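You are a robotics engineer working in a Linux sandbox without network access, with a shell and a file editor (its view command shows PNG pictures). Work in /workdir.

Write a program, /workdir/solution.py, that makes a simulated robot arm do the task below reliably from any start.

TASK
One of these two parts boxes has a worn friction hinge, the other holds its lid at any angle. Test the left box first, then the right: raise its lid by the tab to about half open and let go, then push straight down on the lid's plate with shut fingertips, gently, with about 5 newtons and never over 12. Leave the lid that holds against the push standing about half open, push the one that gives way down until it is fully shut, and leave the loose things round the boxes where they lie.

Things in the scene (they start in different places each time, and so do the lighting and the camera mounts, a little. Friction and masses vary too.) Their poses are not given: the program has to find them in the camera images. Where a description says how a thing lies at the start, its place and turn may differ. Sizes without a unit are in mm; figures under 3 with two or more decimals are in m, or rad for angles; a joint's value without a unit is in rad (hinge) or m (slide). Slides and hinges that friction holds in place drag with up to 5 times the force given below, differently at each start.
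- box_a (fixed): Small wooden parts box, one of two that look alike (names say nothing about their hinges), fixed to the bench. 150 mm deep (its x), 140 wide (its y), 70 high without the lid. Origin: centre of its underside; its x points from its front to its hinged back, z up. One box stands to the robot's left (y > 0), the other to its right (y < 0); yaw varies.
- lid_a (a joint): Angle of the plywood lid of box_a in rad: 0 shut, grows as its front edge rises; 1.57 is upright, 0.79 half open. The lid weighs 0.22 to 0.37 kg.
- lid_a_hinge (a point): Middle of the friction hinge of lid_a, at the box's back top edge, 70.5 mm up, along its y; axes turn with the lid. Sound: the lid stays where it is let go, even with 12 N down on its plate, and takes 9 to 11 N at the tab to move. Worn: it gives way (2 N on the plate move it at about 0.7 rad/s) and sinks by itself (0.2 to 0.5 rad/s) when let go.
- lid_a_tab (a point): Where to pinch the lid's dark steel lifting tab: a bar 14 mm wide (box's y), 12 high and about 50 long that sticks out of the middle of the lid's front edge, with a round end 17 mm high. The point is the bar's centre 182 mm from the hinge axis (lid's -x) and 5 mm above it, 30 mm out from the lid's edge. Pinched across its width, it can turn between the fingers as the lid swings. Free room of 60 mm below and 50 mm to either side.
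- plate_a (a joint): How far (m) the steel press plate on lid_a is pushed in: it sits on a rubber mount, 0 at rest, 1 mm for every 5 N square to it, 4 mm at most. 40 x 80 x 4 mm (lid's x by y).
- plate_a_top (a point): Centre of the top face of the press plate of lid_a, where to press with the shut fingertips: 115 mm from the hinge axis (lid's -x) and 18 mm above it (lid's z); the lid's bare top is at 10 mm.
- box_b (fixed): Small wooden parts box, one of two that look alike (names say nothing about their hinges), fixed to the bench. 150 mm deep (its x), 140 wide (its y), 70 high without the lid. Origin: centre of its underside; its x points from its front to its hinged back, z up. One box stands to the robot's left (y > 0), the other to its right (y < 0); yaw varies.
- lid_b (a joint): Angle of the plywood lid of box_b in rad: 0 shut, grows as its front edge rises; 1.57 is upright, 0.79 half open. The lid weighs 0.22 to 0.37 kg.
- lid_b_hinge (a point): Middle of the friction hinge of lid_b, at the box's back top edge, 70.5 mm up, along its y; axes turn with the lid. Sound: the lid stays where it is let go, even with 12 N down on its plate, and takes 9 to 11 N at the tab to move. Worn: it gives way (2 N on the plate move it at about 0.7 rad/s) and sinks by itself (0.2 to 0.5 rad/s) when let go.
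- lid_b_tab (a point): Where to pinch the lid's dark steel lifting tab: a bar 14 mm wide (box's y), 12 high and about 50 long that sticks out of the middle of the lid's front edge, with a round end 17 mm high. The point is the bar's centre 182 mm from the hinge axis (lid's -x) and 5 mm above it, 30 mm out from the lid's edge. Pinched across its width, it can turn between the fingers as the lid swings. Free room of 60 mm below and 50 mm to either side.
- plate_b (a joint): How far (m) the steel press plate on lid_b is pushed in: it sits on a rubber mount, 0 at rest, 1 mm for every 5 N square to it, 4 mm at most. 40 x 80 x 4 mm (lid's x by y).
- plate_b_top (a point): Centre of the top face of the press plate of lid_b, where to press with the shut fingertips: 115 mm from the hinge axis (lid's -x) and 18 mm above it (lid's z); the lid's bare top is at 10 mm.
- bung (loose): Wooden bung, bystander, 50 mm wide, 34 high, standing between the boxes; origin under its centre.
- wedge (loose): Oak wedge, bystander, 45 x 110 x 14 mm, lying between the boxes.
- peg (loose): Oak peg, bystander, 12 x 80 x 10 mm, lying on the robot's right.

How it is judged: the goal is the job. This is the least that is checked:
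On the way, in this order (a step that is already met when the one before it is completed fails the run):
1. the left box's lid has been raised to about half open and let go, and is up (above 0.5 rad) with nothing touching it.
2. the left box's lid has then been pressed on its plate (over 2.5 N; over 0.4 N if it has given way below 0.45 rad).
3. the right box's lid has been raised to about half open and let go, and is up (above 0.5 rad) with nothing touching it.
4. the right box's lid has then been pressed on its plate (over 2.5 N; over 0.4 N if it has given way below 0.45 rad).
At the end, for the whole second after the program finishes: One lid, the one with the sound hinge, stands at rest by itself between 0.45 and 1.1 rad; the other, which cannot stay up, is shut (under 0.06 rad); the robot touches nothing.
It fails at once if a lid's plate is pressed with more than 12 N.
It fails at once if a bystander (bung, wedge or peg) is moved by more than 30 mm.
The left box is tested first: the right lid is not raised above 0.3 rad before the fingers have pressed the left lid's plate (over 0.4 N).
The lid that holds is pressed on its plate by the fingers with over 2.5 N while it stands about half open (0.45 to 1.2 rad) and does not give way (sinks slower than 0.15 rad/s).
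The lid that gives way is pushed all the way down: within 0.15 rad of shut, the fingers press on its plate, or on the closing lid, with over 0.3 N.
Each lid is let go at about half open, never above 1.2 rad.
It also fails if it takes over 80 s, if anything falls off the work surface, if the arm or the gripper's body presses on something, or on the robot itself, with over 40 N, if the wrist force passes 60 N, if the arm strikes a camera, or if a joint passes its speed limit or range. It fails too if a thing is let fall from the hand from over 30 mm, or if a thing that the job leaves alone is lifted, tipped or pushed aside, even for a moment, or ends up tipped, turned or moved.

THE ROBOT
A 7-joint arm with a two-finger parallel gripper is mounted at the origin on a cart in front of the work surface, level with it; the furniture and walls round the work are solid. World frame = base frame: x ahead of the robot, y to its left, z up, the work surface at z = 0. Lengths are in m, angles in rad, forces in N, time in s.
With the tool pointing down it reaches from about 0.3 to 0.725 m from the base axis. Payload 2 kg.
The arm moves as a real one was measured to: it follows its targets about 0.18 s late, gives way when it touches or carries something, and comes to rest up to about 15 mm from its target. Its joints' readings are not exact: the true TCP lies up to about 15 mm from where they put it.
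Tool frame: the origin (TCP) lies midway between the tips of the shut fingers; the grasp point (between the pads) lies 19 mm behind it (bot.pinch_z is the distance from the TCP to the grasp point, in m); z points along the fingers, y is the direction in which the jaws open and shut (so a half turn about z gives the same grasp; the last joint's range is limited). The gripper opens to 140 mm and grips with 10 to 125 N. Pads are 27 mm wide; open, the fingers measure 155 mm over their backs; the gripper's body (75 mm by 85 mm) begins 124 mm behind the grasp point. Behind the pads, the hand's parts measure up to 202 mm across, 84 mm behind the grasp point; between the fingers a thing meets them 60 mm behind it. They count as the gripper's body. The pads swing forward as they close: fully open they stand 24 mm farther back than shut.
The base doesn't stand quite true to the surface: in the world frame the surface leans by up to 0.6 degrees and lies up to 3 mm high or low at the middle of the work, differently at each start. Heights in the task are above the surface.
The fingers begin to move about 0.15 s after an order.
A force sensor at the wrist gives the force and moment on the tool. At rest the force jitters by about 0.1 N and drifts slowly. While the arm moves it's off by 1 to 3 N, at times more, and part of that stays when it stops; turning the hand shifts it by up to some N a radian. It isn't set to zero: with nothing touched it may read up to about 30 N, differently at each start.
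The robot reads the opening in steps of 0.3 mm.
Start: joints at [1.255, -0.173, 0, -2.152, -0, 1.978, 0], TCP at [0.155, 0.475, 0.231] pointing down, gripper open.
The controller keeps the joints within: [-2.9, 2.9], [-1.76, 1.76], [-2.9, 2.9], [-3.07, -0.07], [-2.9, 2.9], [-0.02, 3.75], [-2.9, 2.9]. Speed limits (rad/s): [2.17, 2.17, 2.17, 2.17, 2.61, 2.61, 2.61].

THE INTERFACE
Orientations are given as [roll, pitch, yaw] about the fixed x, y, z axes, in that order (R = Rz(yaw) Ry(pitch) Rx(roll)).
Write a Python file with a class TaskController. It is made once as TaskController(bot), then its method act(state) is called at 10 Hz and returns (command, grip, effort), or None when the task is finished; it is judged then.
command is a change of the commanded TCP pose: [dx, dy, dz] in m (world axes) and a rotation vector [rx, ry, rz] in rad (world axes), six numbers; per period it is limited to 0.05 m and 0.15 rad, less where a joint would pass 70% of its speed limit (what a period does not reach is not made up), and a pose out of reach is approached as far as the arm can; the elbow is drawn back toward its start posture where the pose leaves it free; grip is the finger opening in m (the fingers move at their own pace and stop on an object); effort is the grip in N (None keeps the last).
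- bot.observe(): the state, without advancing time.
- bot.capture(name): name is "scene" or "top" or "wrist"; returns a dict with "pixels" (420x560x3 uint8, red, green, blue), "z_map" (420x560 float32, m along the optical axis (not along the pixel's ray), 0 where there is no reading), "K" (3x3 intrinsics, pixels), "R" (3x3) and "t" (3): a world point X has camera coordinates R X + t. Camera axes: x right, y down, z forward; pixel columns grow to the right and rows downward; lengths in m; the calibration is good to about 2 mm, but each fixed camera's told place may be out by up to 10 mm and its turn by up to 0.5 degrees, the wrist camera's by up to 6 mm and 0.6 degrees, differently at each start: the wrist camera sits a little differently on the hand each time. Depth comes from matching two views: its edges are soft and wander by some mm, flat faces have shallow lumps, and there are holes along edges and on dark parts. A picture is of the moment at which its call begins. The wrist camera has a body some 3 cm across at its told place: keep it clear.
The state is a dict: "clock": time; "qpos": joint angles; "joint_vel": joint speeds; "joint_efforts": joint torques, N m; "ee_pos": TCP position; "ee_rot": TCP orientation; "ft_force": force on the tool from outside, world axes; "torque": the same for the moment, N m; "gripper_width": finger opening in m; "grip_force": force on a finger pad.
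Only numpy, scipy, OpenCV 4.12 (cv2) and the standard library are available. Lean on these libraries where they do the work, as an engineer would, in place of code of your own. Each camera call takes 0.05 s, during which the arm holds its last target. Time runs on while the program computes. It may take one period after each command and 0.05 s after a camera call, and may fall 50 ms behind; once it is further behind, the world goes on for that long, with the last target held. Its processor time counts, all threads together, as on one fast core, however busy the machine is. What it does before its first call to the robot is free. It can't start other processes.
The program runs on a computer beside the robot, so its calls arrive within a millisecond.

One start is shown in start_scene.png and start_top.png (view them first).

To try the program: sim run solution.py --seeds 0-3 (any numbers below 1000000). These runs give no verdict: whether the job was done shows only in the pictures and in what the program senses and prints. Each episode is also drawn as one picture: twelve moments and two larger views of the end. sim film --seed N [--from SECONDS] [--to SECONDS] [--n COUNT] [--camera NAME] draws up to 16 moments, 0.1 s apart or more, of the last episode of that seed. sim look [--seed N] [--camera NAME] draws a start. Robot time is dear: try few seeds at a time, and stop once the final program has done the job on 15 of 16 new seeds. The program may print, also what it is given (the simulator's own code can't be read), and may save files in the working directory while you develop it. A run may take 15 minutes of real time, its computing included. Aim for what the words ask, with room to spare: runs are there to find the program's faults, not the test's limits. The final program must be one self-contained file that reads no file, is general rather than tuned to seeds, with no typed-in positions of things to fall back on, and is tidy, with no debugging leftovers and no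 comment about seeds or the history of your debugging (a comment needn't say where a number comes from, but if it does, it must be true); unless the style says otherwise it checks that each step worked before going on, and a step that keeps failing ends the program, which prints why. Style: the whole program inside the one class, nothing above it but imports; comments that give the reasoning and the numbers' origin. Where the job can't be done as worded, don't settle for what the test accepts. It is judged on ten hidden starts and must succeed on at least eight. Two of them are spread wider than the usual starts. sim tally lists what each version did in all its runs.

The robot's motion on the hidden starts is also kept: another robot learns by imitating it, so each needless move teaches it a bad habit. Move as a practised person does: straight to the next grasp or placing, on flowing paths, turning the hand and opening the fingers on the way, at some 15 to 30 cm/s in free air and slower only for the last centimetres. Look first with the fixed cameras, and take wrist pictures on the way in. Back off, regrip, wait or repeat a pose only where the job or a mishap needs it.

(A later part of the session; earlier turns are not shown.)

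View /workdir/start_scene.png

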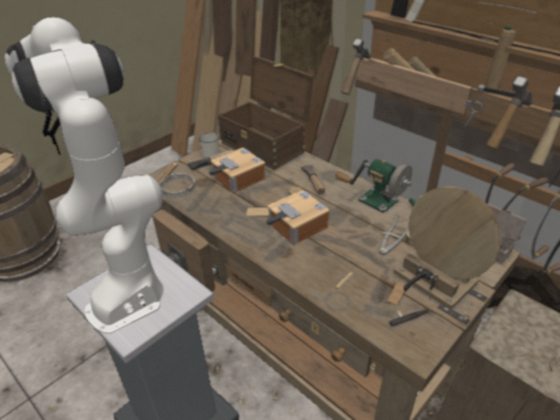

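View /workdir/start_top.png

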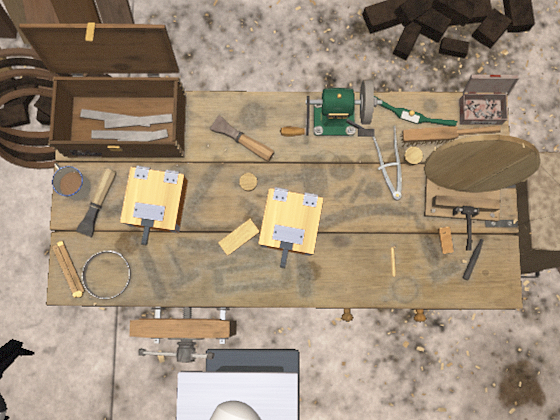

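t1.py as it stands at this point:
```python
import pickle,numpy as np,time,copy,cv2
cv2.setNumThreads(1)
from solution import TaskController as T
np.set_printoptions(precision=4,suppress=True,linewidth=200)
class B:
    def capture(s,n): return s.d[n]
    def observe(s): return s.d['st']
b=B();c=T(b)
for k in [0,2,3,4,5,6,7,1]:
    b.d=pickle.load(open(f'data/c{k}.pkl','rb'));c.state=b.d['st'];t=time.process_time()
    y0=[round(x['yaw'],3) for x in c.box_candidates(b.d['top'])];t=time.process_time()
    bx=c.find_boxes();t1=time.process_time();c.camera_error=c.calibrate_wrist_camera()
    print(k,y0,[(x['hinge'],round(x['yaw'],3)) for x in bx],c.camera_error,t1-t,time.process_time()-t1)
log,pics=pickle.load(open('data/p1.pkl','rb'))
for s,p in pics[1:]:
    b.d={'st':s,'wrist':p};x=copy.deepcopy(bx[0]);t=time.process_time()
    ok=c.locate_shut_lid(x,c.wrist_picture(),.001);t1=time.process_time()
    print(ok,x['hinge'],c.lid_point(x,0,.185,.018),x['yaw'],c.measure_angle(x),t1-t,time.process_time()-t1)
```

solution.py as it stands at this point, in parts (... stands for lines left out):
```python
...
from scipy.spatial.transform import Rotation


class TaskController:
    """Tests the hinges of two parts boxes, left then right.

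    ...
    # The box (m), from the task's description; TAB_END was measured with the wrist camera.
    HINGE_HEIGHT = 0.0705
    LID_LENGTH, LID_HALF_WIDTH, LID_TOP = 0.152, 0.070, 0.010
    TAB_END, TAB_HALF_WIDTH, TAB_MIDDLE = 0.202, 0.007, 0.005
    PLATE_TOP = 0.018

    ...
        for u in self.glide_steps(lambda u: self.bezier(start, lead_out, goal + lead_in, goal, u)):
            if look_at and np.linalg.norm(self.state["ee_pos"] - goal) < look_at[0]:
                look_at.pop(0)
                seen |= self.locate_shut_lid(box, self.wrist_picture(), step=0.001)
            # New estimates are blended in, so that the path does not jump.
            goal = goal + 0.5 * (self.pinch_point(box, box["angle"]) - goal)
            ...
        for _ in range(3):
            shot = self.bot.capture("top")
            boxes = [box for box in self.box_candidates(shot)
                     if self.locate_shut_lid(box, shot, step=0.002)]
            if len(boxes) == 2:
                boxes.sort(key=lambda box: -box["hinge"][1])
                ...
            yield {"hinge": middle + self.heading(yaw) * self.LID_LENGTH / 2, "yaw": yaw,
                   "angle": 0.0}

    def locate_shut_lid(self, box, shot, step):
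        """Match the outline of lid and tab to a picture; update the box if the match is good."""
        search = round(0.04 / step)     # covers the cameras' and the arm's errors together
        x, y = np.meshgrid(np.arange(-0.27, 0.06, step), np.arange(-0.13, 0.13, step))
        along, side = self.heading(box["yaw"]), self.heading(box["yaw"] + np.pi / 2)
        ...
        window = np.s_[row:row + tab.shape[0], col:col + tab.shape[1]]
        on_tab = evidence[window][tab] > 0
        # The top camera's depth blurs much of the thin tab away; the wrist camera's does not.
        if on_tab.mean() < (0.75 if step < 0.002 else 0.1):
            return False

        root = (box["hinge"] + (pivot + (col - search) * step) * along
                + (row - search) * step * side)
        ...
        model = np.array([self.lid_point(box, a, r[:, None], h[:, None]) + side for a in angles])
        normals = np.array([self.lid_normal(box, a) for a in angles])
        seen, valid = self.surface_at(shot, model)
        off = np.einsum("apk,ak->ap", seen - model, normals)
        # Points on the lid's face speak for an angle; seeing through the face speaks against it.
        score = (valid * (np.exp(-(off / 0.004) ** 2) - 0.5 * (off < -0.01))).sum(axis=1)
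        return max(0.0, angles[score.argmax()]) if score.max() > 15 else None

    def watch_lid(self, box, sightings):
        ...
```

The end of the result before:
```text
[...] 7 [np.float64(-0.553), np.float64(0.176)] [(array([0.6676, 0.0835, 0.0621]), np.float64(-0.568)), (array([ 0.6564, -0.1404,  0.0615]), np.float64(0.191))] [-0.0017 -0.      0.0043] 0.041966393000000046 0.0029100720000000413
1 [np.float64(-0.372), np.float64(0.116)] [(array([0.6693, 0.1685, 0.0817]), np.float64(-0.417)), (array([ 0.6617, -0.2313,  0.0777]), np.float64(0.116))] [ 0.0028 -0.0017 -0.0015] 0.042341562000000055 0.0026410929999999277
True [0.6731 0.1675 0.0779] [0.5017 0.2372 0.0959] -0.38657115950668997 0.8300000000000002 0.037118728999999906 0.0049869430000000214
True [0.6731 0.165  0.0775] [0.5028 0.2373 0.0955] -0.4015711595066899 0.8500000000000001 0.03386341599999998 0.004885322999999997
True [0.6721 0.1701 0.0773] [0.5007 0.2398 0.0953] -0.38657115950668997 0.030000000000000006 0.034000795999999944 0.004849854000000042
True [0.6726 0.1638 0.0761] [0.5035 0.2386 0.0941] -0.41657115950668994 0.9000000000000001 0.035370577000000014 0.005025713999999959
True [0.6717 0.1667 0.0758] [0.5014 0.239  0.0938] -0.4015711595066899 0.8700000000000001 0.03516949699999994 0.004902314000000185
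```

```bash
cd /workdir; python3 - <<'E'
s=open('solution.py').read()
s=s.replace('''        off = np.einsum("apk,ak->ap", seen - model, normals)
        # Points on the lid's face speak for an angle; seeing through the face speaks against it.
        score = (valid * (np.exp(-(off / 0.004) ** 2) - 0.5 * (off < -0.01))).sum(axis=1)
''','''        off_face = np.einsum("apk,ak->ap", seen - model, normals)
        beyond = (seen - model) @ shot["R"][2]
        # Points on the lid's face speak for an angle; seeing through the face speaks against it.
        on_face = np.exp(-(off_face / 0.004) ** 2) * (abs(beyond) < 0.02)
        score = (valid * (on_face - 0.5 * (beyond > 0.02))).sum(axis=1)
''')
s=s.replace('''        if on_tab.mean() < (0.75 if step < 0.002 else 0.1):
            return False
''','''        if on_tab.mean() < (0.75 if close_up else 0.1):
            return False
        if close_up:
            level += np.median(relief[window][tab][on_tab]) - (self.TAB_TOP - self.LID_TOP)
''')
s=s.replace("def locate_shut_lid(self, box, shot, step):","def locate_shut_lid(self, box, shot, close_up):").replace("step=0.001","close_up=True").replace("step=0.002","close_up=False")
s=s.replace("        search = round(0.04","        step = 0.001 if close_up else 0.002\n        search = round(0.04")
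s=s.replace("TAB_END, TAB_HALF_WIDTH, TAB_MIDDLE = 0.202, 0.007, 0.005","TAB_END, TAB_HALF_WIDTH, TAB_MIDDLE, TAB_TOP = 0.202, 0.007, 0.005, 0.011")
open('solution.py','w').write(s)
E
sed -i 's/,.001);/,True);/' t1.py; OMP_NUM_THREADS=1 python3 t1.py | tail -5
cat > mk.py <<'E'
# builds a logging copy of the solution
s=open('solution.py').read().replace('class TaskController:','class Base:')
s+='''

import pickle,os,time
class TaskController(Base):
    def __init__(s,bot):
        super().__init__(bot); s.L=[]; s.P=[]; s.note=''
    def phase(s):
        g=s.job;n=[]
        while g is not None: n.append(g.gi_code.co_name); g=g.gi_yieldfrom
        return '/'.join(n[1:])
    def wrist_picture(s):
        p=super().wrist_picture(); s.P.append((s.state,p)); return p
    def measure_angle(s,box):
        a=super().measure_angle(box); s.note+=' ang=%s'%(a and round(a,2)); return a
    def watch_lid(s,box,x):
        super().watch_lid(box,x); s.note+=' rate=%.2f'%box['rate']
    def locate_shut_lid(s,box,shot,close_up):
        ok=super().locate_shut_lid(box,shot,close_up)
        s.note+=' loc=%s %s %.3f'%(ok,np.round(s.pinch_point(box,0)*1e3,1),box['yaw']); return ok
    def reach_tab(s,box,*a):
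        s.box=box; return (yield from super().reach_tab(box,*a))
    def act(s,st):
        r=super().act(st)
        s.L.append(dict(st,ref=s.ref.copy(),trim=s.trim.copy(),grip=s.grip,ph=s.phase(),note=s.note,box=dict(s.box),f0=getattr(s,'force_zero',np.zeros(3)))); s.note=''
        if r is None:
            name='%d'%(abs(s.L[0]['ft_force'][0])*1000); print('log',name,'t',round(st['clock'],1))
            pickle.dump((s.L,s.P),open('/workdir/data/r%s.pkl'%name,'wb'))
        return r
'''
open('dbg.py','w').write(s)
E
cat > lg.py <<'E'
import pickle,sys,numpy as np
L,P=pickle.load(open(f'data/r{sys.argv[1]}.pkl','rb'))
a,b=(float(sys.argv[2]),float(sys.argv[3])) if len(sys.argv)>2 else (0,99)
f=lambda v,w='%6.1f':' '.join(w%x for x in v)
print('t phase | ref(box xyz) | pos | trim | F | r,h-tip pinch-angle| w gf tilt')
for l in L:
    if not a<=l['clock']<=b: continue
    y=l['box']['yaw'];R=np.array([[np.cos(y),-np.sin(y),0],[np.sin(y),np.cos(y),0],[0,0,1]]);H=l['box']['hinge']
    p=(l['ee_pos']-H)@R*1e3
    print('%5.2f %-9s'%(l['clock'],l['ph'].split('/')[-1][:9]),f((l['ref']-H)@R*1e3,'%5.0f'),'|',f(p),'|',f(l['trim']@R*1e3,'%3.0f'),'|',f((l['ft_force']-l['f0'])@R,'%5.1f'),'| %.2f %3.0f'%(np.arctan2(p[2]+13,-p[0])-.027,np.hypot(p[2]+13,p[0])),'| %3.0f %4.1f %3.0f %4.1f'%(l['grip']*1e3,l['gripper_width']*1e3,l['grip_force'],np.degrees(l['ee_rot'][1])),l['note'])
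E
python3 mk.py; sim run dbg.py --seeds 0 | tee o.txt; python3 lg.py $(grep -oP 'log \K\d+' o.txt)
```

```text
True [0.6731 0.1675 0.0787] [0.5017 0.2372 0.0967] -0.38657115950668997 0.030000000000000006 0.03929079000000002 0.005489944999999996
True [0.6731 0.165  0.0784] [0.5028 0.2373 0.0964] -0.4015711595066899 0.02000000000000001 0.03835607899999993 0.005620845000000041
True [0.6721 0.1701 0.0783] [0.5007 0.2398 0.0963] -0.38657115950668997 0.02000000000000001 0.040421781000000045 0.005802463999999952
True [0.6726 0.1638 0.0768] [0.5035 0.2386 0.0948] -0.41657115950668994 0.010000000000000009 0.04028581099999995 0.00575187399999999
True [0.6717 0.1667 0.0765] [0.5014 0.239  0.0945] -0.4015711595066899 0.010000000000000009 0.03930896100000014 0.005152873999999974
seed 0: ran (20.6 s)
  peaks (forces smoothed over 0.04 s; joint_speed as a share of its limit): {'wrist_N': 14.96, 'joint_speed': 0.4}
  printed:
    left lid holds (0.69 rad)
    right lid gave way and is shut (0.00 rad)
    log 6047 t 19.3
seed 0 drawn, picture: /workdir/pics/film_10_0.png
1 run
t phase | ref(box xyz) | pos | trim | F | r,h-tip pinch-angle| w gf tilt
 0.00 reach_tab  -588    71   149 | -594.1   71.7  148.6 |   0   0   0 |   0.8  13.1 -19.6 | 0.24 616 |  46 140.0   0  0.1  loc=True [500.1 243.4  73.7] -0.417 loc=True [ 477.9 -252.6   69.7] 0.116
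 0.20 reach_tab  -576    69   149 | -594.1   71.7  148.6 |  -0  -0   0 |   0.7  13.1 -19.7 | 0.24 616 |  46 140.0   0  0.1 
 0.30 reach_tab  -559    65   149 | -593.5   71.7  148.6 |   0  -0   0 |  -0.1  13.0 -19.7 | 0.24 615 |  46 130.1   0  0.1 
 0.40 reach_tab  -535    61   149 | -589.5   71.5  147.9 |   1  -0   0 |  -1.2  12.9 -19.3 | 0.24 611 |  46 105.2   0  0.2 
 0.50 reach_tab  -507    56   149 | -578.9   71.0  146.6 |   3  -1   1 |  -0.9  13.4 -19.4 | 0.24 601 |  46 80.3   0  0.4 
 0.60 reach_tab  -480    52   150 | -560.2   69.7  145.3 |   4  -2   1 |  -1.4  13.0 -20.0 | 0.25 582 |  46 55.1   0  0.5 
 0.70 reach_tab  -452    47   150 | -533.7   66.9  145.0 |   5  -3   2 |  -0.7  13.1 -19.8 | 0.26 557 |  46 46.0   0  0.6 
 0.80 reach_tab  -425    42   149 | -502.8   62.6  145.6 |   6  -4   2 |   0.7  13.6 -20.9 | 0.28 527 |  46 46.0   0  0.5 
 0.90 reach_tab  -397    37   148 | -471.1   56.9  146.8 |   6  -5   3 |   2.3  12.1 -20.2 | 0.30 497 |  46 46.0   0  0.4 
 1.00 reach_tab  -370    32   146 | -441.2   50.3  147.8 |   5  -6   3 |   3.8  13.7 -20.6 | 0.32 470 |  46 46.0   0  0.3 
 1.10 reach_tab  -343    28   143 | -413.1   43.3  148.3 |   4  -7   3 |   4.7  13.2 -19.9 | 0.35 444 |  46 46.0   0  0.3 
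 1.20 reach_tab  -318    23   139 | -386.9   35.1  148.0 |   4  -7   3 |   6.0  14.6 -20.5 | 0.37 419 |  46 46.0   0  0.4 
 1.30 reach_tab  -295    19   133 | -362.3   25.8  147.4 |   4  -6   3 |   4.7  11.3 -19.9 | 0.39 396 |  46 46.0   0  0.6 
 1.40 reach_tab  -273    15   126 | -339.4   16.0  145.1 |   5  -4   2 |   6.1  12.9 -20.2 | 0.41 374 |  46 46.0   0  0.8 
 1.50 reach_tab  -254    12   117 | -316.5    9.0  141.1 |   5  -3   2 |   7.6  11.9 -19.6 | 0.43 352 |  46 46.0   0  0.9  loc=False [500.1 243.4  73.7] -0.417
 1.65 reach_tab  -237     9   107 | -284.5    2.7  132.0 |   6  -2   1 |   9.1  10.1 -18.6 | 0.44 319 |  46 46.0   0  0.7 
 1.75 reach_tab  -223     7    95 | -268.2    0.8  125.1 |   6  -0   1 |   8.0   9.6 -19.9 | 0.45 302 |  46 46.0   0  0.5 
 1.85 reach_tab  -212     5    83 | -252.0   -0.3  116.9 |   7   1   1 |   9.6   8.3 -20.0 | 0.45 284 |  46 46.0   0  0.2 
 1.95 reach_tab  -206     5    71 | -240.3    2.3  108.5 |   7   3   0 |  10.6   8.3 -20.0 | 0.44 269 |  46 46.0   0 -0.1  loc=True [503.3 238.2  71.9] -0.402
 2.10 reach_tab  -198     3    58 | -219.8   -0.3   90.4 |   7   4  -0 |   9.5   7.1 -19.3 | 0.41 243 |  46 46.0   0 -0.2 
 2.20 reach_tab  -193     2    46 | -210.7   -1.0   79.4 |   7   6  -1 |   8.4   6.6 -19.4 | 0.39 230 |  46 46.0   0 -0.2 
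 2.30 reach_tab  -189     1    35 | -201.0   -0.2   69.1 |   7   7  -1 |   8.9   8.1 -18.8 | 0.36 217 |  46 46.0   0 -0.3  loc=True [501.2 238.5  70.8] -0.387
 2.45 reach_tab  -187     1    25 | -191.4   -1.3   51.0 |   7   8  -1 |   9.2   7.6 -20.5 | 0.30 202 |  46 46.0   0 -0.2 
 2.55 reach_tab  -186     0    17 | -187.3   -1.7   41.1 |   7   8  -1 |   9.3   7.0 -19.9 | 0.25 195 |  46 46.0   0 -0.2 
 2.65 reach_tab  -186     0     9 | -184.2   -1.0   32.3 |   6   9  -1 |   9.7   7.1 -19.6 | 0.21 190 |  46 46.0   0 -0.2 
 2.75 reach_tab  -185     0     3 | -182.2    0.2   23.6 |   5   9  -2 |   9.5   8.0 -20.6 | 0.17 186 |  46 46.0   0 -0.2 
 2.85 reach_tab  -185     0    -1 | -181.1    1.5   15.4 |   4   9  -2 |   9.9   6.7 -19.4 | 0.13 183 |  46 46.0   0 -0.2 
 2.95 reach_tab  -185     0    -4 | -180.7    2.4    8.1 |   3   8  -2 |   9.7   7.6 -19.4 | 0.09 182 |  46 46.0   0 -0.2 
 3.05 reach_tab  -185     0    -7 | -181.0    2.8    1.9 |   2   8  -2 |   9.6   6.9 -19.4 | 0.05 182 |  46 46.0   0 -0.2 
 3.15 reach_tab  -185     0    -8 | -181.7    2.7   -2.9 |   1   7  -2 |   9.5   7.3 -20.3 | 0.03 182 |  46 46.0   0 -0.2 
 3.25 pinch      -185     0    -8 | -182.6    2.4   -6.2 |   1   7  -2 |  -0.2  -0.2  -0.2 | 0.01 183 |   0 46.0   0 -0.1 
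 3.35 pinch      -185     0    -8 | -183.5    2.0   -8.0 |   1   7  -2 |  -0.5  -0.6  -0.3 | -0.00 184 |   0 46.0   0 -0.1 
 3.45 pinch      -185     0    -8 | -184.1    1.8   -9.0 |   1   7  -2 |  -0.6  -0.3  -0.3 | -0.01 184 |   0 36.2   0 -0.0 
 3.55 swing_up   -185     0    -2 | -184.2    2.4   -9.1 |   1   7  -2 |  -2.7  -4.0  10.6 | -0.01 184 |   0 12.3  41 -0.0 
 3.65 swing_up   -184     0    10 | -184.2    2.2   -9.0 |   1   7  -2 |  -2.1  -1.1   1.9 | -0.01 184 |   0 12.3  41  0.1 
 3.75 swing_up   -181    -0    26 | -184.2    2.3   -8.9 |   1   7  -2 |  -1.5  -0.6  -1.7 | -0.00 184 |   0 12.3  40  0.1 
 3.85 swing_up   -177    -0    43 | -184.1    2.3   -8.7 |   1   7  -2 |  -1.1   0.1  -7.9 | -0.00 184 |   0 12.3  39  0.2 
 3.95 swing_up   -170     0    60 | -183.9    2.4   -7.9 |   1   7  -2 |  -1.9   0.3 -11.7 | 0.00 184 |   0 12.3  39  0.2 
 4.05 swing_up   -162     0    77 | -183.4    2.3   -2.5 |   1   7  -2 |  -1.5   0.9 -15.1 | 0.03 184 |   0 12.1  39  0.5 
 4.15 swing_up   -151    -0    94 | -182.2    1.9    7.8 |   1   7  -2 |  -2.6  -0.6 -15.7 | 0.09 183 |   0 12.1  39  1.0 
 4.25 swing_up   -139    -0   109 | -179.5    1.3   22.6 |   1   7  -2 |  -4.2  -1.2 -14.0 | 0.17 183 |   0 12.1  39  1.4 
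 4.35 swing_up   -128     0   120 | -174.7    0.6   40.4 |   1   7  -2 |  -5.6  -1.2 -14.7 | 0.27 183 |   0 12.1  40  1.7 
 4.45 swing_up   -119     0   128 | -167.6   -0.1   58.8 |   1   7  -2 |  -6.6   0.1 -13.7 | 0.38 182 |   0 12.1  40  2.0 
 4.55 swing_up   -113    -0   133 | -159.2   -0.8   75.7 |   1   7  -2 |  -6.4   0.7 -13.1 | 0.48 182 |   0 12.1  40  2.2 
 4.65 swing_up   -110     0   136 | -150.1   -1.4   90.3 |   1   7  -2 |  -5.7  -0.1 -12.1 | 0.58 182 |   0 12.1  39  2.1 
 4.75 swing_up   -110     0   136 | -142.2   -1.8  101.0 |   1   7  -2 |  -6.5  -1.3 -10.5 | 0.65 182 |   0 12.1  39  2.1 
 4.85 swing_up   -110     0   136 | -137.2   -2.1  107.0 |   1   7  -2 |  -6.7  -1.2 -10.7 | 0.69 182 |   0 12.1  39  2.1 
 4.95 swing_up   -110     0   136 | -135.4   -2.2  109.1 |   1   7  -2 |  -7.6  -0.9 -10.5 | 0.71 182 |   0 12.1  39  2.3 
 5.05 swing_up   -110     0   136 | -135.3   -2.2  109.2 |   1   7  -2 |  -7.8  -2.1  -9.7 | 0.71 182 |   0 12.1  40  2.5 
 5.15 swing_up   -110     0   136 | -135.3   -2.3  109.2 |   1   7  -2 |  -8.0  -2.2 -10.0 | 0.71 182 |   0 12.1  40  2.5 
 5.25 swing_up   -110     0   136 | -135.3   -2.3  109.2 |   1   7  -2 |  -7.8  -2.4  -9.9 | 0.71 182 |   0 12.1  40  2.6 
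 5.35 swing_up   -110     0   136 | -135.3   -2.2  109.2 |   1   7  -2 |  -7.8  -2.0  -9.7 | 0.71 182 |   0 12.1  40  2.6 
 5.45 swing_up   -110     0   136 | -135.3   -2.2  109.2 |   1   7  -2 |  -7.8  -2.3  -9.8 | 0.71 182 |   0 12.1  40  2.6 
 5.55 swing_up   -110     0   136 | -135.3   -2.2  109.2 |   1   7  -2 |  -7.6  -2.3  -9.7 | 0.71 182 |   0 12.1  40  2.6 
 5.65 swing_up   -110     0   136 | -135.3   -2.2  109.2 |   1   7  -2 |  -7.8  -2.3  -9.8 | 0.71 182 |   0 12.1  40  2.7 
 5.75 swing_up   -110     0   136 | -135.3   -2.2  109.2 |   1   7  -2 |  -7.5  -2.5  -9.8 | 0.71 182 |   0 12.1  40  2.7 
 5.85 let_go     -110     0   136 | -135.3   -2.2  109.3 |   1   7  -2 |  -7.5  -2.4  -9.9 | 0.71 182 |  46 12.1  40  2.7 
 5.95 let_go     -102     0   136 | -135.3   -2.2  109.3 |   1   7  -2 |  -7.3  -2.4  -9.8 | 0.71 182 |  46 12.1  40  2.7 
 6.05 let_go      -78     0   133 | -133.5   -1.5  110.5 |   1   7  -2 |  -1.3  -0.3  -3.2 | 0.72 182 |  46 22.2   0  2.6  ang=0.73 rate=0.00
 6.20 let_go      -66     0   126 | -115.5    5.0  127.4 |   1   7  -2 |  -1.0  -0.1   0.8 | 0.86 182 |  46 46.0   0  0.9  ang=0.72 rate=0.00
 6.35 push_plat   -65     0   110 |  -94.1    6.9  135.8 |   1   7  -2 |  -0.7  -0.6   1.7 | 0.98 176 |   0 46.0   0 -0.2  ang=0.71 rate=0.00
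 6.50 push_plat   -65     0   101 |  -75.8    4.8  129.0 |   3   6  -2 |  -0.5  -1.0   0.0 | 1.05 161 |   0 46.0   0 -0.4 
 6.60 push_plat   -65     0    97 |  -71.0    2.4  118.7 |   4   6  -2 |   0.1  -1.1  -0.2 | 1.05 150 |   0 36.2   0  0.1 
 6.70 push_plat   -65     0    95 |  -69.7    1.4  106.5 |   5   6  -2 |   1.2   0.2  -0.1 | 1.02 138 |   0 11.2   0  0.5 
 6.80 push_plat   -65     0    93 |  -68.4    1.9   96.9 |   5   5  -1 |  -0.5  -0.4  -1.4 | 0.99 129 |   0  0.0   0  0.7 
 6.90 push_plat   -65     0    91 |  -67.4    2.3   91.4 |   6   5  -0 |  -0.6  -0.1   0.1 | 0.97 124 |   0  0.0   0  0.8 
 7.00 push_plat   -65     0    89 |  -66.5    2.2   89.6 |   6   4   1 |  -0.6   0.1   0.1 | 0.97 122 |   0  0.0   0  0.8 
 7.10 push_plat   -65     0    87 |  -65.7    1.9   89.6 |   6   4   1 |  -0.6   0.1  -0.3 | 0.97 122 |   0  0.0   0  0.7 
 7.20 push_plat   -65     0    85 |  -65.2    1.5   89.6 |   6   4   1 |  -0.6   0.1  -0.4 | 0.98 122 |   0  0.0   0  0.7 
 7.30 push_plat   -65     0    83 |  -64.7    1.4   89.5 |   6   4   1 |  -0.3  -0.2  -0.4 | 0.98 121 |   0  0.0   0  0.7 
 7.40 push_plat   -65     0    81 |  -64.3    1.7   88.6 |   6   4   1 |  -0.4  -0.1   0.1 | 0.98 120 |   0  0.0   0  0.7 
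 7.50 push_plat   -65     0    79 |  -64.1    2.2   87.0 |   6   4   1 |  -0.5  -0.4   1.9 | 0.97 119 |   0 -0.0   1  0.8 
 7.60 push_plat   -65     0    78 |  -63.9    2.3   86.8 |   6   4   1 |  -0.4  -0.5   2.2 | 0.97 118 |   0 -0.0   1  0.8 
 7.70 push_plat   -65     0    76 |  -63.6    2.4   86.4 |   6   4   1 |  -0.6  -0.4   2.5 | 0.97 118 |   0 -0.0   1  0.7 
 7.80 push_plat   -65     0    76 |  -63.5    2.5   86.0 |   6   4   1 |  -0.6  -0.5   3.7 | 0.97 118 |   0 -0.0   2  0.7 
 7.90 push_plat   -65     0    75 |  -63.4    2.6   85.8 |   6   4   1 |  -0.7  -0.6   4.3 | 0.97 117 |   0 -0.0   2  0.7 
 8.00 push_plat   -65     0    75 |  -63.3    2.6   85.6 |   6   4   1 |  -0.8  -1.1   4.7 | 0.97 117 |   0 -0.0   2  0.7 
 8.10 push_plat   -65     0    75 |  -63.2    2.7   85.6 |   6   4   1 |  -0.6  -0.9   4.9 | 0.97 117 |   0 -0.0   2  0.8 
 8.20 push_plat   -65     0    75 |  -63.3    2.7   85.5 |   6   4   1 |  -0.6  -1.1   4.8 | 0.97 117 |   0 -0.0   2  0.8 
 8.30 push_plat   -65     0    75 |  -63.3    2.7   85.5 |   6   4   1 |  -0.6  -1.1   4.9 | 0.97 117 |   0 -0.0   2  0.8 
 8.40 reach_tab    -1   426    90 |    2.8  428.9   86.6 |   7   1  -1 |  -1.3  -0.8   5.1 | 1.57 100 |  46 -0.0   2  0.8  ang=0.69
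 8.55 reach_tab    -3   420   104 |    2.8  428.9   86.6 |   7   0  -2 |  -1.3  -0.6   5.2 | 1.57 100 |  46 -0.0   2  0.8 
 8.65 reach_tab    -9   407   119 |    3.3  428.3   87.1 |   6   0  -3 |  -0.3  -1.6   0.5 | 1.58 100 |  46  9.9   1  0.7 
 8.75 reach_tab   -18   386   133 |    4.1  426.3   88.5 |   5  -0  -2 |   0.4   0.9  -1.3 | 1.58 102 |  46 34.8   0  0.6 
 8.85 reach_tab   -28   362   143 |    5.5  421.7   94.5 |   4  -1  -1 |  -0.8   2.1  -2.7 | 1.60 108 |  46 46.0   0  0.3 
 8.95 reach_tab   -39   337   149 |    3.9  409.8  107.1 |   3  -1   0 |  -1.8   1.0  -2.0 | 1.58 120 |  46 46.0   0  0.2 
 9.05 reach_tab   -50   312   153 |   -1.4  389.7  123.1 |   2  -2   1 |  -1.0   0.9   0.5 | 1.53 136 |  46 46.0   0  0.0 
 9.15 reach_tab   -61   286   155 |  -10.2  363.5  137.8 |   0  -3   2 |   1.2   1.4   1.1 | 1.48 151 |  46 46.0   0 -0.1 
 9.25 reach_tab   -72   260   155 |  -21.6  334.7  148.3 |  -1  -3   2 |   0.5   1.0   0.7 | 1.41 163 |  46 46.0   0 -0.2 
 9.35 reach_tab   -83   235   153 |  -34.8  306.2  153.8 |  -3  -3   2 |   0.7   1.3   0.2 | 1.34 170 |  46 46.0   0 -0.2 
 9.45 reach_tab   -94   209   150 |  -49.8  279.0  155.4 |  -5  -3   2 |   0.5   1.8   1.5 | 1.26 176 |  46 46.0   0  0.0 
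 9.55 reach_tab  -105   184   145 |  -65.6  252.9  154.7 |  -6  -3   2 |   0.9   2.1  -0.9 | 1.17 180 |  46 46.0   0  0.5 
 9.65 reach_tab  -116   160   140 |  -81.7  227.5  152.5 |  -7  -3   1 |   1.4   1.1   0.2 | 1.09 185 |  46 46.0   0  1.0 
 9.75 reach_tab  -126   137   133 |  -96.2  202.3  149.2 |  -7  -3   1 |   0.0   1.9  -0.1 | 1.01 189 |  46 46.0   0  1.3 
 9.85 reach_tab  -135   116   125 | -109.3  177.3  144.4 |  -7  -4   1 |  -0.3   2.7   0.6 | 0.94 192 |  46 46.0   0  1.3 
 9.95 reach_tab  -143    97   116 | -121.4  153.3  138.2 |  -7  -4   1 |  -0.6   3.6  -0.9 | 0.87 194 |  46 46.0   0  1.2 
10.05 reach_tab  -151    89   106 | -132.6  147.8  128.5 |  -6  -4   1 |  -0.2   4.5  -0.6 | 0.79 194 |  46 46.0   0  1.2  loc=True [ 475.7 -268.    72.1] 0.086
10.20 reach_tab  -158    69    96 | -145.8  119.1  116.8 |  -5  -5   1 |  -0.9   3.6  -1.5 | 0.70 195 |  46 46.0   0  1.1 
10.30 reach_tab  -164    53    86 | -152.6  104.8  111.1 |  -4  -5   0 |   0.2   3.3   0.4 | 0.66 197 |  46 46.0   0  0.9 
10.40 reach_tab  -169    40    75 | -159.1   88.2  105.5 |  -3  -6  -0 |  -0.5   4.5   0.8 | 0.61 198 |  46 46.0   0  0.7 
10.50 reach_tab  -171    28    66 | -160.8   66.6  100.6 |  -2  -7  -1 |   0.2   2.6   1.5 | 0.59 197 |  46 46.0   0  0.6  loc=True [ 472.6 -266.2   69.4] 0.116
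10.65 reach_tab  -176    19    54 | -170.9   41.1   85.7 |  -1  -7  -2 |   0.1   1.3   0.5 | 0.50 197 |  46 46.0   0  0.7 
10.75 reach_tab  -179    13    44 | -175.1   30.2   77.1 |   1  -7  -3 |  -0.2   1.7   1.1 | 0.45 197 |  46 46.0   0  0.9  loc=True [ 472.6 -266.2   68.2] 0.116
10.90 reach_tab  -181     8    34 | -180.0   17.9   61.0 |   2  -6  -4 |   0.6   2.3  -0.8 | 0.36 195 |  46 46.0   0  1.2 
11.00 reach_tab  -183     5    24 | -182.1   12.5   51.3 |   2  -6  -4 |   0.2   3.2  -0.6 | 0.31 193 |  46 46.0   0  1.3 
11.10 reach_tab  -184     3    16 | -183.5    7.7   41.3 |   3  -5  -4 |   0.1   2.4  -0.5 | 0.26 191 |  46 46.0   0  1.2 
11.20 reach_tab  -184     1     9 | -185.1    3.4   31.0 |   4  -4  -4 |  -0.9   4.2  -0.9 | 0.21 190 |  46 46.0   0  1.2 
11.30 reach_tab  -185     1     3 | -186.2    0.5   21.1 |   5  -3  -4 |  -0.7   2.6   0.0 | 0.15 189 |  46 46.0   0  1.3 
11.40 reach_tab  -185     0    -1 | -186.5   -1.0   12.4 |   5  -3  -4 |   0.1   2.8  -1.0 | 0.11 188 |  46 46.0   0  1.4 
11.50 reach_tab  -185     0    -5 | -186.3   -1.4    5.2 |   5  -2  -3 |  -0.0   3.1  -1.9 | 0.07 187 |  46 46.0   0  1.4 
11.60 reach_tab  -185     0    -7 | -185.7   -1.1   -0.3 |   6  -2  -3 |  -0.3   3.4  -0.3 | 0.04 186 |  46 46.0   0  1.5 
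11.70 reach_tab  -185    -0    -8 | -185.1   -0.7   -4.3 |   6  -2  -2 |  -0.0   3.0  -0.3 | 0.02 185 |  46 46.0   0  1.5 
11.80 pinch      -185    -0    -8 | -184.7   -0.3   -6.9 |   6  -2  -2 |   0.2   0.5  -0.0 | 0.01 185 |   0 46.0   0  1.5 
11.90 pinch      -185    -0    -8 | -184.3   -0.0   -8.3 |   6  -2  -2 |   0.5   0.2  -0.2 | -0.00 184 |   0 46.0   0  1.4 
12.00 pinch      -185    -0    -8 | -184.1    0.2   -8.9 |   6  -2  -2 |   0.3   0.3  -0.3 | -0.00 184 |   0 36.2   0  1.4 
12.10 swing_up   -185     0    -2 | -183.7    4.7   -8.7 |   6  -2  -2 |  -9.7  -5.0   7.8 | -0.00 184 |   0 12.1  39  1.4 
12.20 swing_up   -184     0    10 | -184.0    4.2   -8.6 |   6  -2  -2 |  -1.5   2.1   1.3 | -0.00 184 |   0 12.1  42  1.4 
12.30 swing_up   -181     0    26 | -183.9    4.2   -8.6 |   6  -2  -2 |  -1.0   2.3  -0.3 | -0.00 184 |   0 12.1  42  1.4 
12.40 swing_up   -177    -0    42 | -183.7    4.1   -8.2 |   6  -2  -2 |  -2.8   2.1  -3.7 | -0.00 184 |   0 12.1  41  1.3 
12.50 swing_up   -171    -0    58 | -183.5    4.1   -5.5 |   6  -2  -2 |  -1.8   1.3  -7.4 | 0.01 184 |   0 12.1  41  1.3 
12.60 swing_up   -163     0    74 | -183.1    3.9    2.0 |   6  -2  -2 |  -2.5   1.4  -7.9 | 0.05 184 |   0 12.1  42  1.6 
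12.70 swing_up   -154    -0    90 | -181.8    3.7   14.3 |   6  -2  -2 |  -4.6  -0.7  -8.5 | 0.12 184 |   0 12.1  42  1.9 
12.80 swing_up   -143     0   104 | -178.9    3.4   29.9 |   6  -2  -2 |  -5.9   0.9  -8.1 | 0.21 184 |   0 12.1  42  2.2 
12.90 swing_up   -133    -0   116 | -174.1    3.1   47.0 |   6  -2  -2 |  -6.3   0.2  -8.3 | 0.30 184 |   0 12.1  43  2.4 
13.00 swing_up   -125     0   123 | -167.5    2.8   63.9 |   6  -2  -2 |  -6.2  -1.2  -6.8 | 0.40 184 |   0 12.1  43  2.5 
13.10 swing_up   -120     0   128 | -159.2    2.5   80.1 |   6  -2  -2 |  -4.9   0.2  -7.5 | 0.50 184 |   0 12.1  42  2.4 
13.20 swing_up   -117     0   130 | -150.2    2.3   94.2 |   6  -2  -2 |  -5.3  -0.8  -5.7 | 0.59 185 |   0 12.1  42  2.2 
13.30 swing_up   -116     0   131 | -142.6    2.1  104.3 |   6  -2  -2 |  -4.5  -0.8  -5.5 | 0.66 185 |   0 12.1  42  2.0 
13.40 swing_up   -116     0   131 | -137.5    1.9  110.3 |   6  -2  -2 |  -5.4  -0.3  -4.1 | 0.70 185 |   0 12.1  42  2.0 
13.50 swing_up   -116     0   131 | -134.9    1.8  113.4 |   6  -2  -2 |  -6.1   0.3  -3.5 | 0.73 185 |   0 12.1  42  2.1 
13.60 swing_up   -116     0   131 | -133.9    1.8  114.4 |   6  -2  -2 |  -6.0   0.1  -3.5 | 0.73 185 |   0 12.1  42  2.2 
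13.70 swing_up   -116     0   131 | -133.9    1.8  114.4 |   6  -2  -2 |  -6.1   0.1  -3.3 | 0.73 185 |   0 12.1  42  2.3 
13.80 swing_up   -116     0   131 | -133.9    1.8  114.5 |   6  -2  -2 |  -6.2   0.1  -3.3 | 0.73 185 |   0 12.1  42  2.3 
13.90 swing_up   -116     0   131 | -133.9    1.8  114.5 |   6  -2  -2 |  -6.1   0.2  -3.2 | 0.73 185 |   0 12.1  42  2.3 
14.00 swing_up   -116     0   131 | -133.9    1.8  114.5 |   6  -2  -2 |  -6.1   0.3  -3.2 | 0.73 185 |   0 12.1  42  2.3 
14.10 swing_up   -116     0   131 | -133.9    1.8  114.5 |   6  -2  -2 |  -6.2   0.3  -3.1 | 0.73 185 |   0 12.1  42  2.3 
14.20 swing_up   -116     0   131 | -133.9    1.7  114.5 |   6  -2  -2 |  -6.1   0.3  -3.3 | 0.73 185 |   0 12.1  42  2.3 
14.30 swing_up   -116     0   131 | -133.9    1.7  114.5 |   6  -2  -2 |  -6.1   0.3  -3.2 | 0.73 185 |   0 12.1  42  2.3 
14.40 let_go     -116     0   131 | -133.9    1.7  114.5 |   6  -2  -2 |  -6.1   0.2  -3.3 | 0.73 185 |  46 12.1  42  2.3 
14.50 let_go     -108     0   132 | -133.9    1.7  114.5 |   6  -2  -2 |  -6.2   0.3  -3.2 | 0.73 185 |  46 12.1  42  2.3 
14.60 let_go      -84    -0   132 | -132.4    1.4  115.3 |   6  -2  -2 |  -1.7  -0.7  -1.6 | 0.74 184 |  46 21.9   0  2.2  ang=0.73 rate=0.00
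14.75 let_go      -70    -0   131 | -116.9    1.6  125.3 |   6  -2  -2 |  -0.5   0.4   0.6 | 0.84 181 |  46 46.0   0  0.9  ang=0.73 rate=0.00
14.90 push_plat   -66    -0   115 |  -95.9    0.8  131.5 |   7  -2  -2 |  -0.8   0.3   0.3 | 0.96 173 |   0 46.0   0 -0.2  ang=0.72 rate=0.00
15.05 push_plat   -65     0   104 |  -76.8   -0.5  129.5 |   7  -2  -2 |  -0.0   0.2   1.9 | 1.05 162 |   0 46.0   0 -0.4 
15.15 push_plat   -64    -0    99 |  -69.5   -1.0  122.8 |   7  -2  -2 |   0.1   1.4   1.1 | 1.07 153 |   0 36.2   0 -0.2 
15.25 push_plat   -64     0    97 |  -68.2    0.0  111.2 |   8  -2  -2 |   0.7   1.2  -0.1 | 1.04 142 |   0 11.2   0  0.5 
15.35 push_plat   -64     0    95 |  -67.7    0.1   99.9 |   8  -2  -2 |   0.5  -0.0  -1.4 | 1.00 132 |   0  0.0   0  1.0 
15.45 push_plat   -64     0    93 |  -67.0   -0.2   92.9 |   8  -2  -2 |   0.6   1.0   1.2 | 0.98 125 |   0 -0.0   1  1.2 
15.55 push_plat   -64    -0    91 |  -66.4   -0.3   90.8 |   9  -2  -1 |  -0.1   0.1  -0.1 | 0.97 123 |   0 -0.0   0  1.3 
15.65 push_plat   -64    -0    89 |  -65.9   -0.3   90.4 |   9  -2  -1 |   0.5   0.2  -0.0 | 0.98 123 |   0 -0.0   0  1.2 
15.75 push_plat   -64    -0    87 |  -65.4   -0.1   90.1 |   9  -2  -1 |   0.6   0.5   0.1 | 0.98 122 |   0 -0.0   0  1.2 
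15.85 push_plat   -64    -0    85 |  -64.8   -0.0   89.3 |   9  -2  -1 |   0.0   0.7   0.5 | 0.98 121 |   0 -0.0   0  1.2 
15.95 push_plat   -64    -0    83 |  -64.2   -0.1   88.1 |   9  -2  -1 |   0.1   1.1   0.6 | 0.98 120 |   0 -0.0   0  1.1 
16.05 push_plat   -64    -0    81 |  -63.7   -0.3   86.7 |   9  -2  -1 |  -0.0   0.4   0.8 | 0.98 118 |   0 -0.0   0  1.1 
16.15 push_plat   -64     0    79 |  -63.1   -0.4   85.0 |   9  -2  -1 |   0.2   0.7   0.5 | 0.97 117 |   0 -0.0   0  1.1 
16.25 push_plat   -64    -0    77 |  -62.6   -0.6   83.3 |   9  -2  -1 |   0.1   0.3   1.0 | 0.97 115 |   0 -0.0   0  1.1 
16.35 push_plat   -64    -0    75 |  -62.0   -0.8   81.6 |   9  -2  -1 |  -0.2   0.4   1.0 | 0.96 113 |   0 -0.0   0  1.1 
16.45 push_plat   -78    -0    67 |  -61.5   -0.9   79.8 |   8  -2  -1 |  -0.3   0.5   0.9 | 0.96 111 |   0 -0.0   0  1.1 
16.55 push_plat   -88    -0    54 |  -61.1   -1.1   77.9 |   8  -2  -1 |   0.3   0.8   1.4 | 0.95 110 |   0 -0.0   0  1.1 
16.65 push_plat   -95    -0    41 |  -62.3   -1.4   73.9 |   8  -2  -1 |   0.2   1.3   5.4 | 0.92 107 |   0 -0.0   2  1.0 
16.75 push_plat   -97     0    46 |  -67.8   -1.6   66.6 |   8  -2  -1 |  -0.3   2.6   7.1 | 0.84 105 |   0 -0.0   3  1.1 
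16.85 push_plat   -98    -0    45 |  -74.6   -1.4   57.0 |   8  -2  -1 |   0.6   1.7   6.2 | 0.73 102 |   0 -0.0   3  1.0 
16.95 push_plat  -100    -0    38 |  -79.8   -1.2   48.5 |   8  -2  -1 |   1.7   1.2   1.4 | 0.63 101 |   0 -0.0   1  0.9 
17.05 push_plat  -102    -0    29 |  -82.3   -1.0   43.4 |   8  -2  -1 |   1.9   0.5   1.4 | 0.57 100 |   0 -0.0   1  0.8 
17.15 push_plat  -103     0    24 |  -84.3   -1.1   39.2 |   8  -2  -1 |   1.4   1.6   2.1 | 0.53  99 |   0 -0.0   1  0.8 
17.25 push_plat  -104    -0    22 |  -86.2   -1.1   33.9 |   8  -2  -1 |   1.6   0.8   2.1 | 0.47  98 |   0 -0.0   1  0.8 
17.35 push_plat  -105    -0    20 |  -88.1   -0.9   28.4 |   7  -2  -1 |   1.7   0.4   0.9 | 0.41  97 |   0 -0.0   1  0.7 
17.45 push_plat  -105    -0    18 |  -90.6   -0.8   23.8 |   5  -2  -1 |   0.7   0.2   0.3 | 0.36  98 |   0 -0.0   0  0.7 
17.55 push_plat  -105    -0    16 |  -93.6   -0.8   20.1 |   3  -1  -1 |   0.9   1.0  -0.1 | 0.31  99 |   0 -0.0   0  0.9 
17.65 push_plat  -105    -0    15 |  -95.8   -1.1   17.1 |   3  -1  -1 |   2.1   1.8   1.9 | 0.28 100 |   0 -0.0   2  1.0 
17.75 push_plat  -105    -0    15 |  -95.8   -0.9   17.0 |   3  -1  -1 |   0.9   1.2   3.6 | 0.28 100 |   0 -0.0   2  0.8 
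17.85 push_plat  -105    -0    14 |  -95.9   -1.0   17.2 |   3  -1  -1 |   1.9   1.7   2.4 | 0.28 101 |   0 -0.0   1  0.7 
17.95 push_plat  -105    -0    14 |  -95.8   -0.9   16.9 |   3  -1  -1 |   1.6   1.7   4.1 | 0.28 100 |   0 -0.0   2  0.6 
18.05 push_plat  -105    -0    13 |  -95.8   -0.9   16.9 |   3  -1  -1 |   1.8   1.4   3.9 | 0.28 100 |   0 -0.0   2  0.6 
18.15 push_plat  -105    -0    13 |  -95.8   -0.9   16.9 |   3  -1  -1 |   1.7   1.4   4.2 | 0.28 100 |   0 -0.0   2  0.6 
18.25 push_plat  -105    -0    13 |  -95.8   -0.9   16.9 |   3  -1  -1 |   1.5   1.3   4.2 | 0.28 100 |   0 -0.0   2  0.6 
18.35 push_plat  -105    -0    13 |  -95.8   -0.9   16.8 |   3  -1  -1 |   1.6   1.2   4.3 | 0.27 100 |   0 -0.0   2  0.6 
18.45 glide      -105    -0    26 |  -95.8   -0.9   16.8 |   2  -1  -2 |   1.5   1.2   4.4 | 0.27 100 |   0 -0.0   2  0.6  ang=0.0
18.60 glide      -105    -0    41 |  -95.8   -0.9   16.9 |   0  -1  -2 |   1.4   1.4   4.1 | 0.28 100 |   0 -0.0   2  0.5 
18.70 glide      -105    -0    54 |  -95.7   -1.2   18.2 |  -1  -1  -2 |   0.5   0.6  -0.5 | 0.29 101 |   0 -0.0   0  0.4 
18.80 glide      -105    -0    63 |  -96.1   -2.6   22.2 |  -2  -1  -1 |   0.5   1.2  -0.4 | 0.32 102 |   0 -0.0   0  0.2 
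18.90 glide      -105    -0    69 |  -98.3   -3.5   30.9 |  -3  -0   1 |   0.6   0.5  -0.7 | 0.39 108 |   0 -0.0   0  0.1 
19.00 glide      -105    -0    72 | -100.9   -3.2   43.0 |  -3   0   2 |  -0.4  -0.8  -0.2 | 0.48 115 |   0 -0.0   0  0.0 
19.10 glide      -105    -0    73 | -103.0   -2.3   55.1 |  -4   0   4 |  -0.3   0.2   0.8 | 0.56 123 |   0 -0.0   0 -0.1 
19.20 settle     -105    -0    73 | -104.4   -1.3   64.4 |  -4   1   5 |  -0.5   0.4   1.6 | 0.61 130 |   0 -0.0   0 -0.2 
19.30            -105    -0    73 | -105.3   -0.6   69.9 |  -4   1   5 |  -0.7   0.5   0.6 | 0.64 134 |   0 -0.0   0 -0.3
```

View /workdir/pics/film_10_0.png

```bash
cd /workdir; cat > wp.py <<'E'
import pickle,sys,numpy as np,cv2
L,P=pickle.load(open(f'data/r{sys.argv[1]}.pkl','rb'))
o=[]
for s,p in P:
    im=p['pixels'][60:360,100:460,::-1].copy();cv2.putText(im,'%.2f'%s['clock'],(5,20),0,.6,(0,0,255),2);o.append(im)
while len(o)%5:o.append(o[0]*0)
cv2.imwrite('a.png',np.vstack([np.hstack(o[i:i+5]) for i in range(0,len(o),5)]))
E
python3 wp.py 6047
```

View /workdir/a.png

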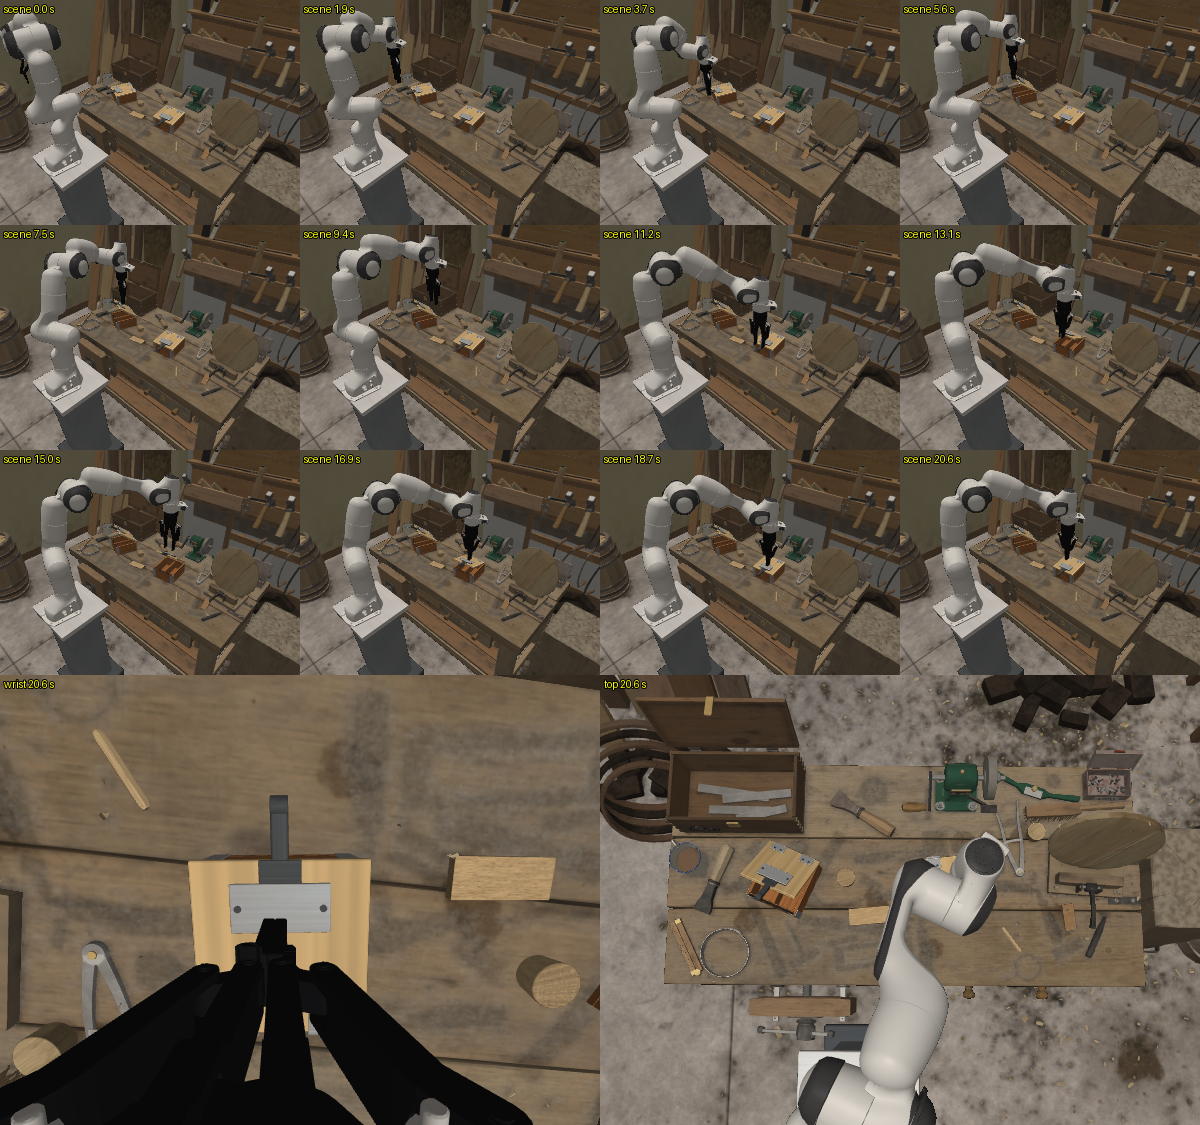

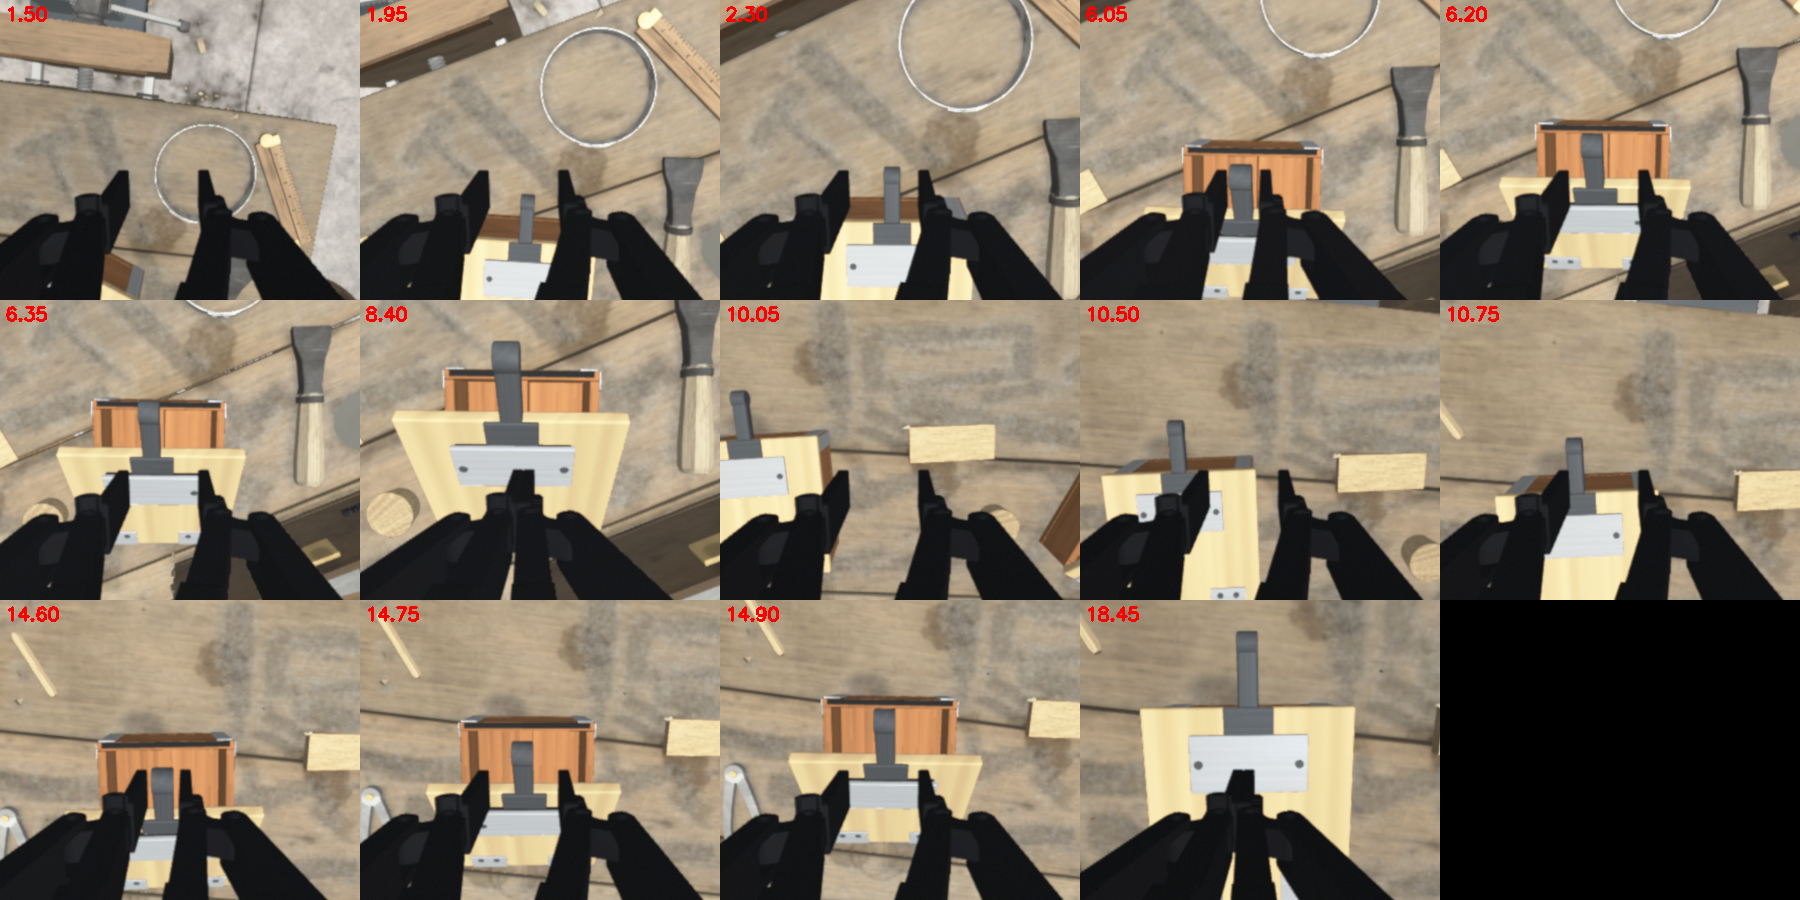

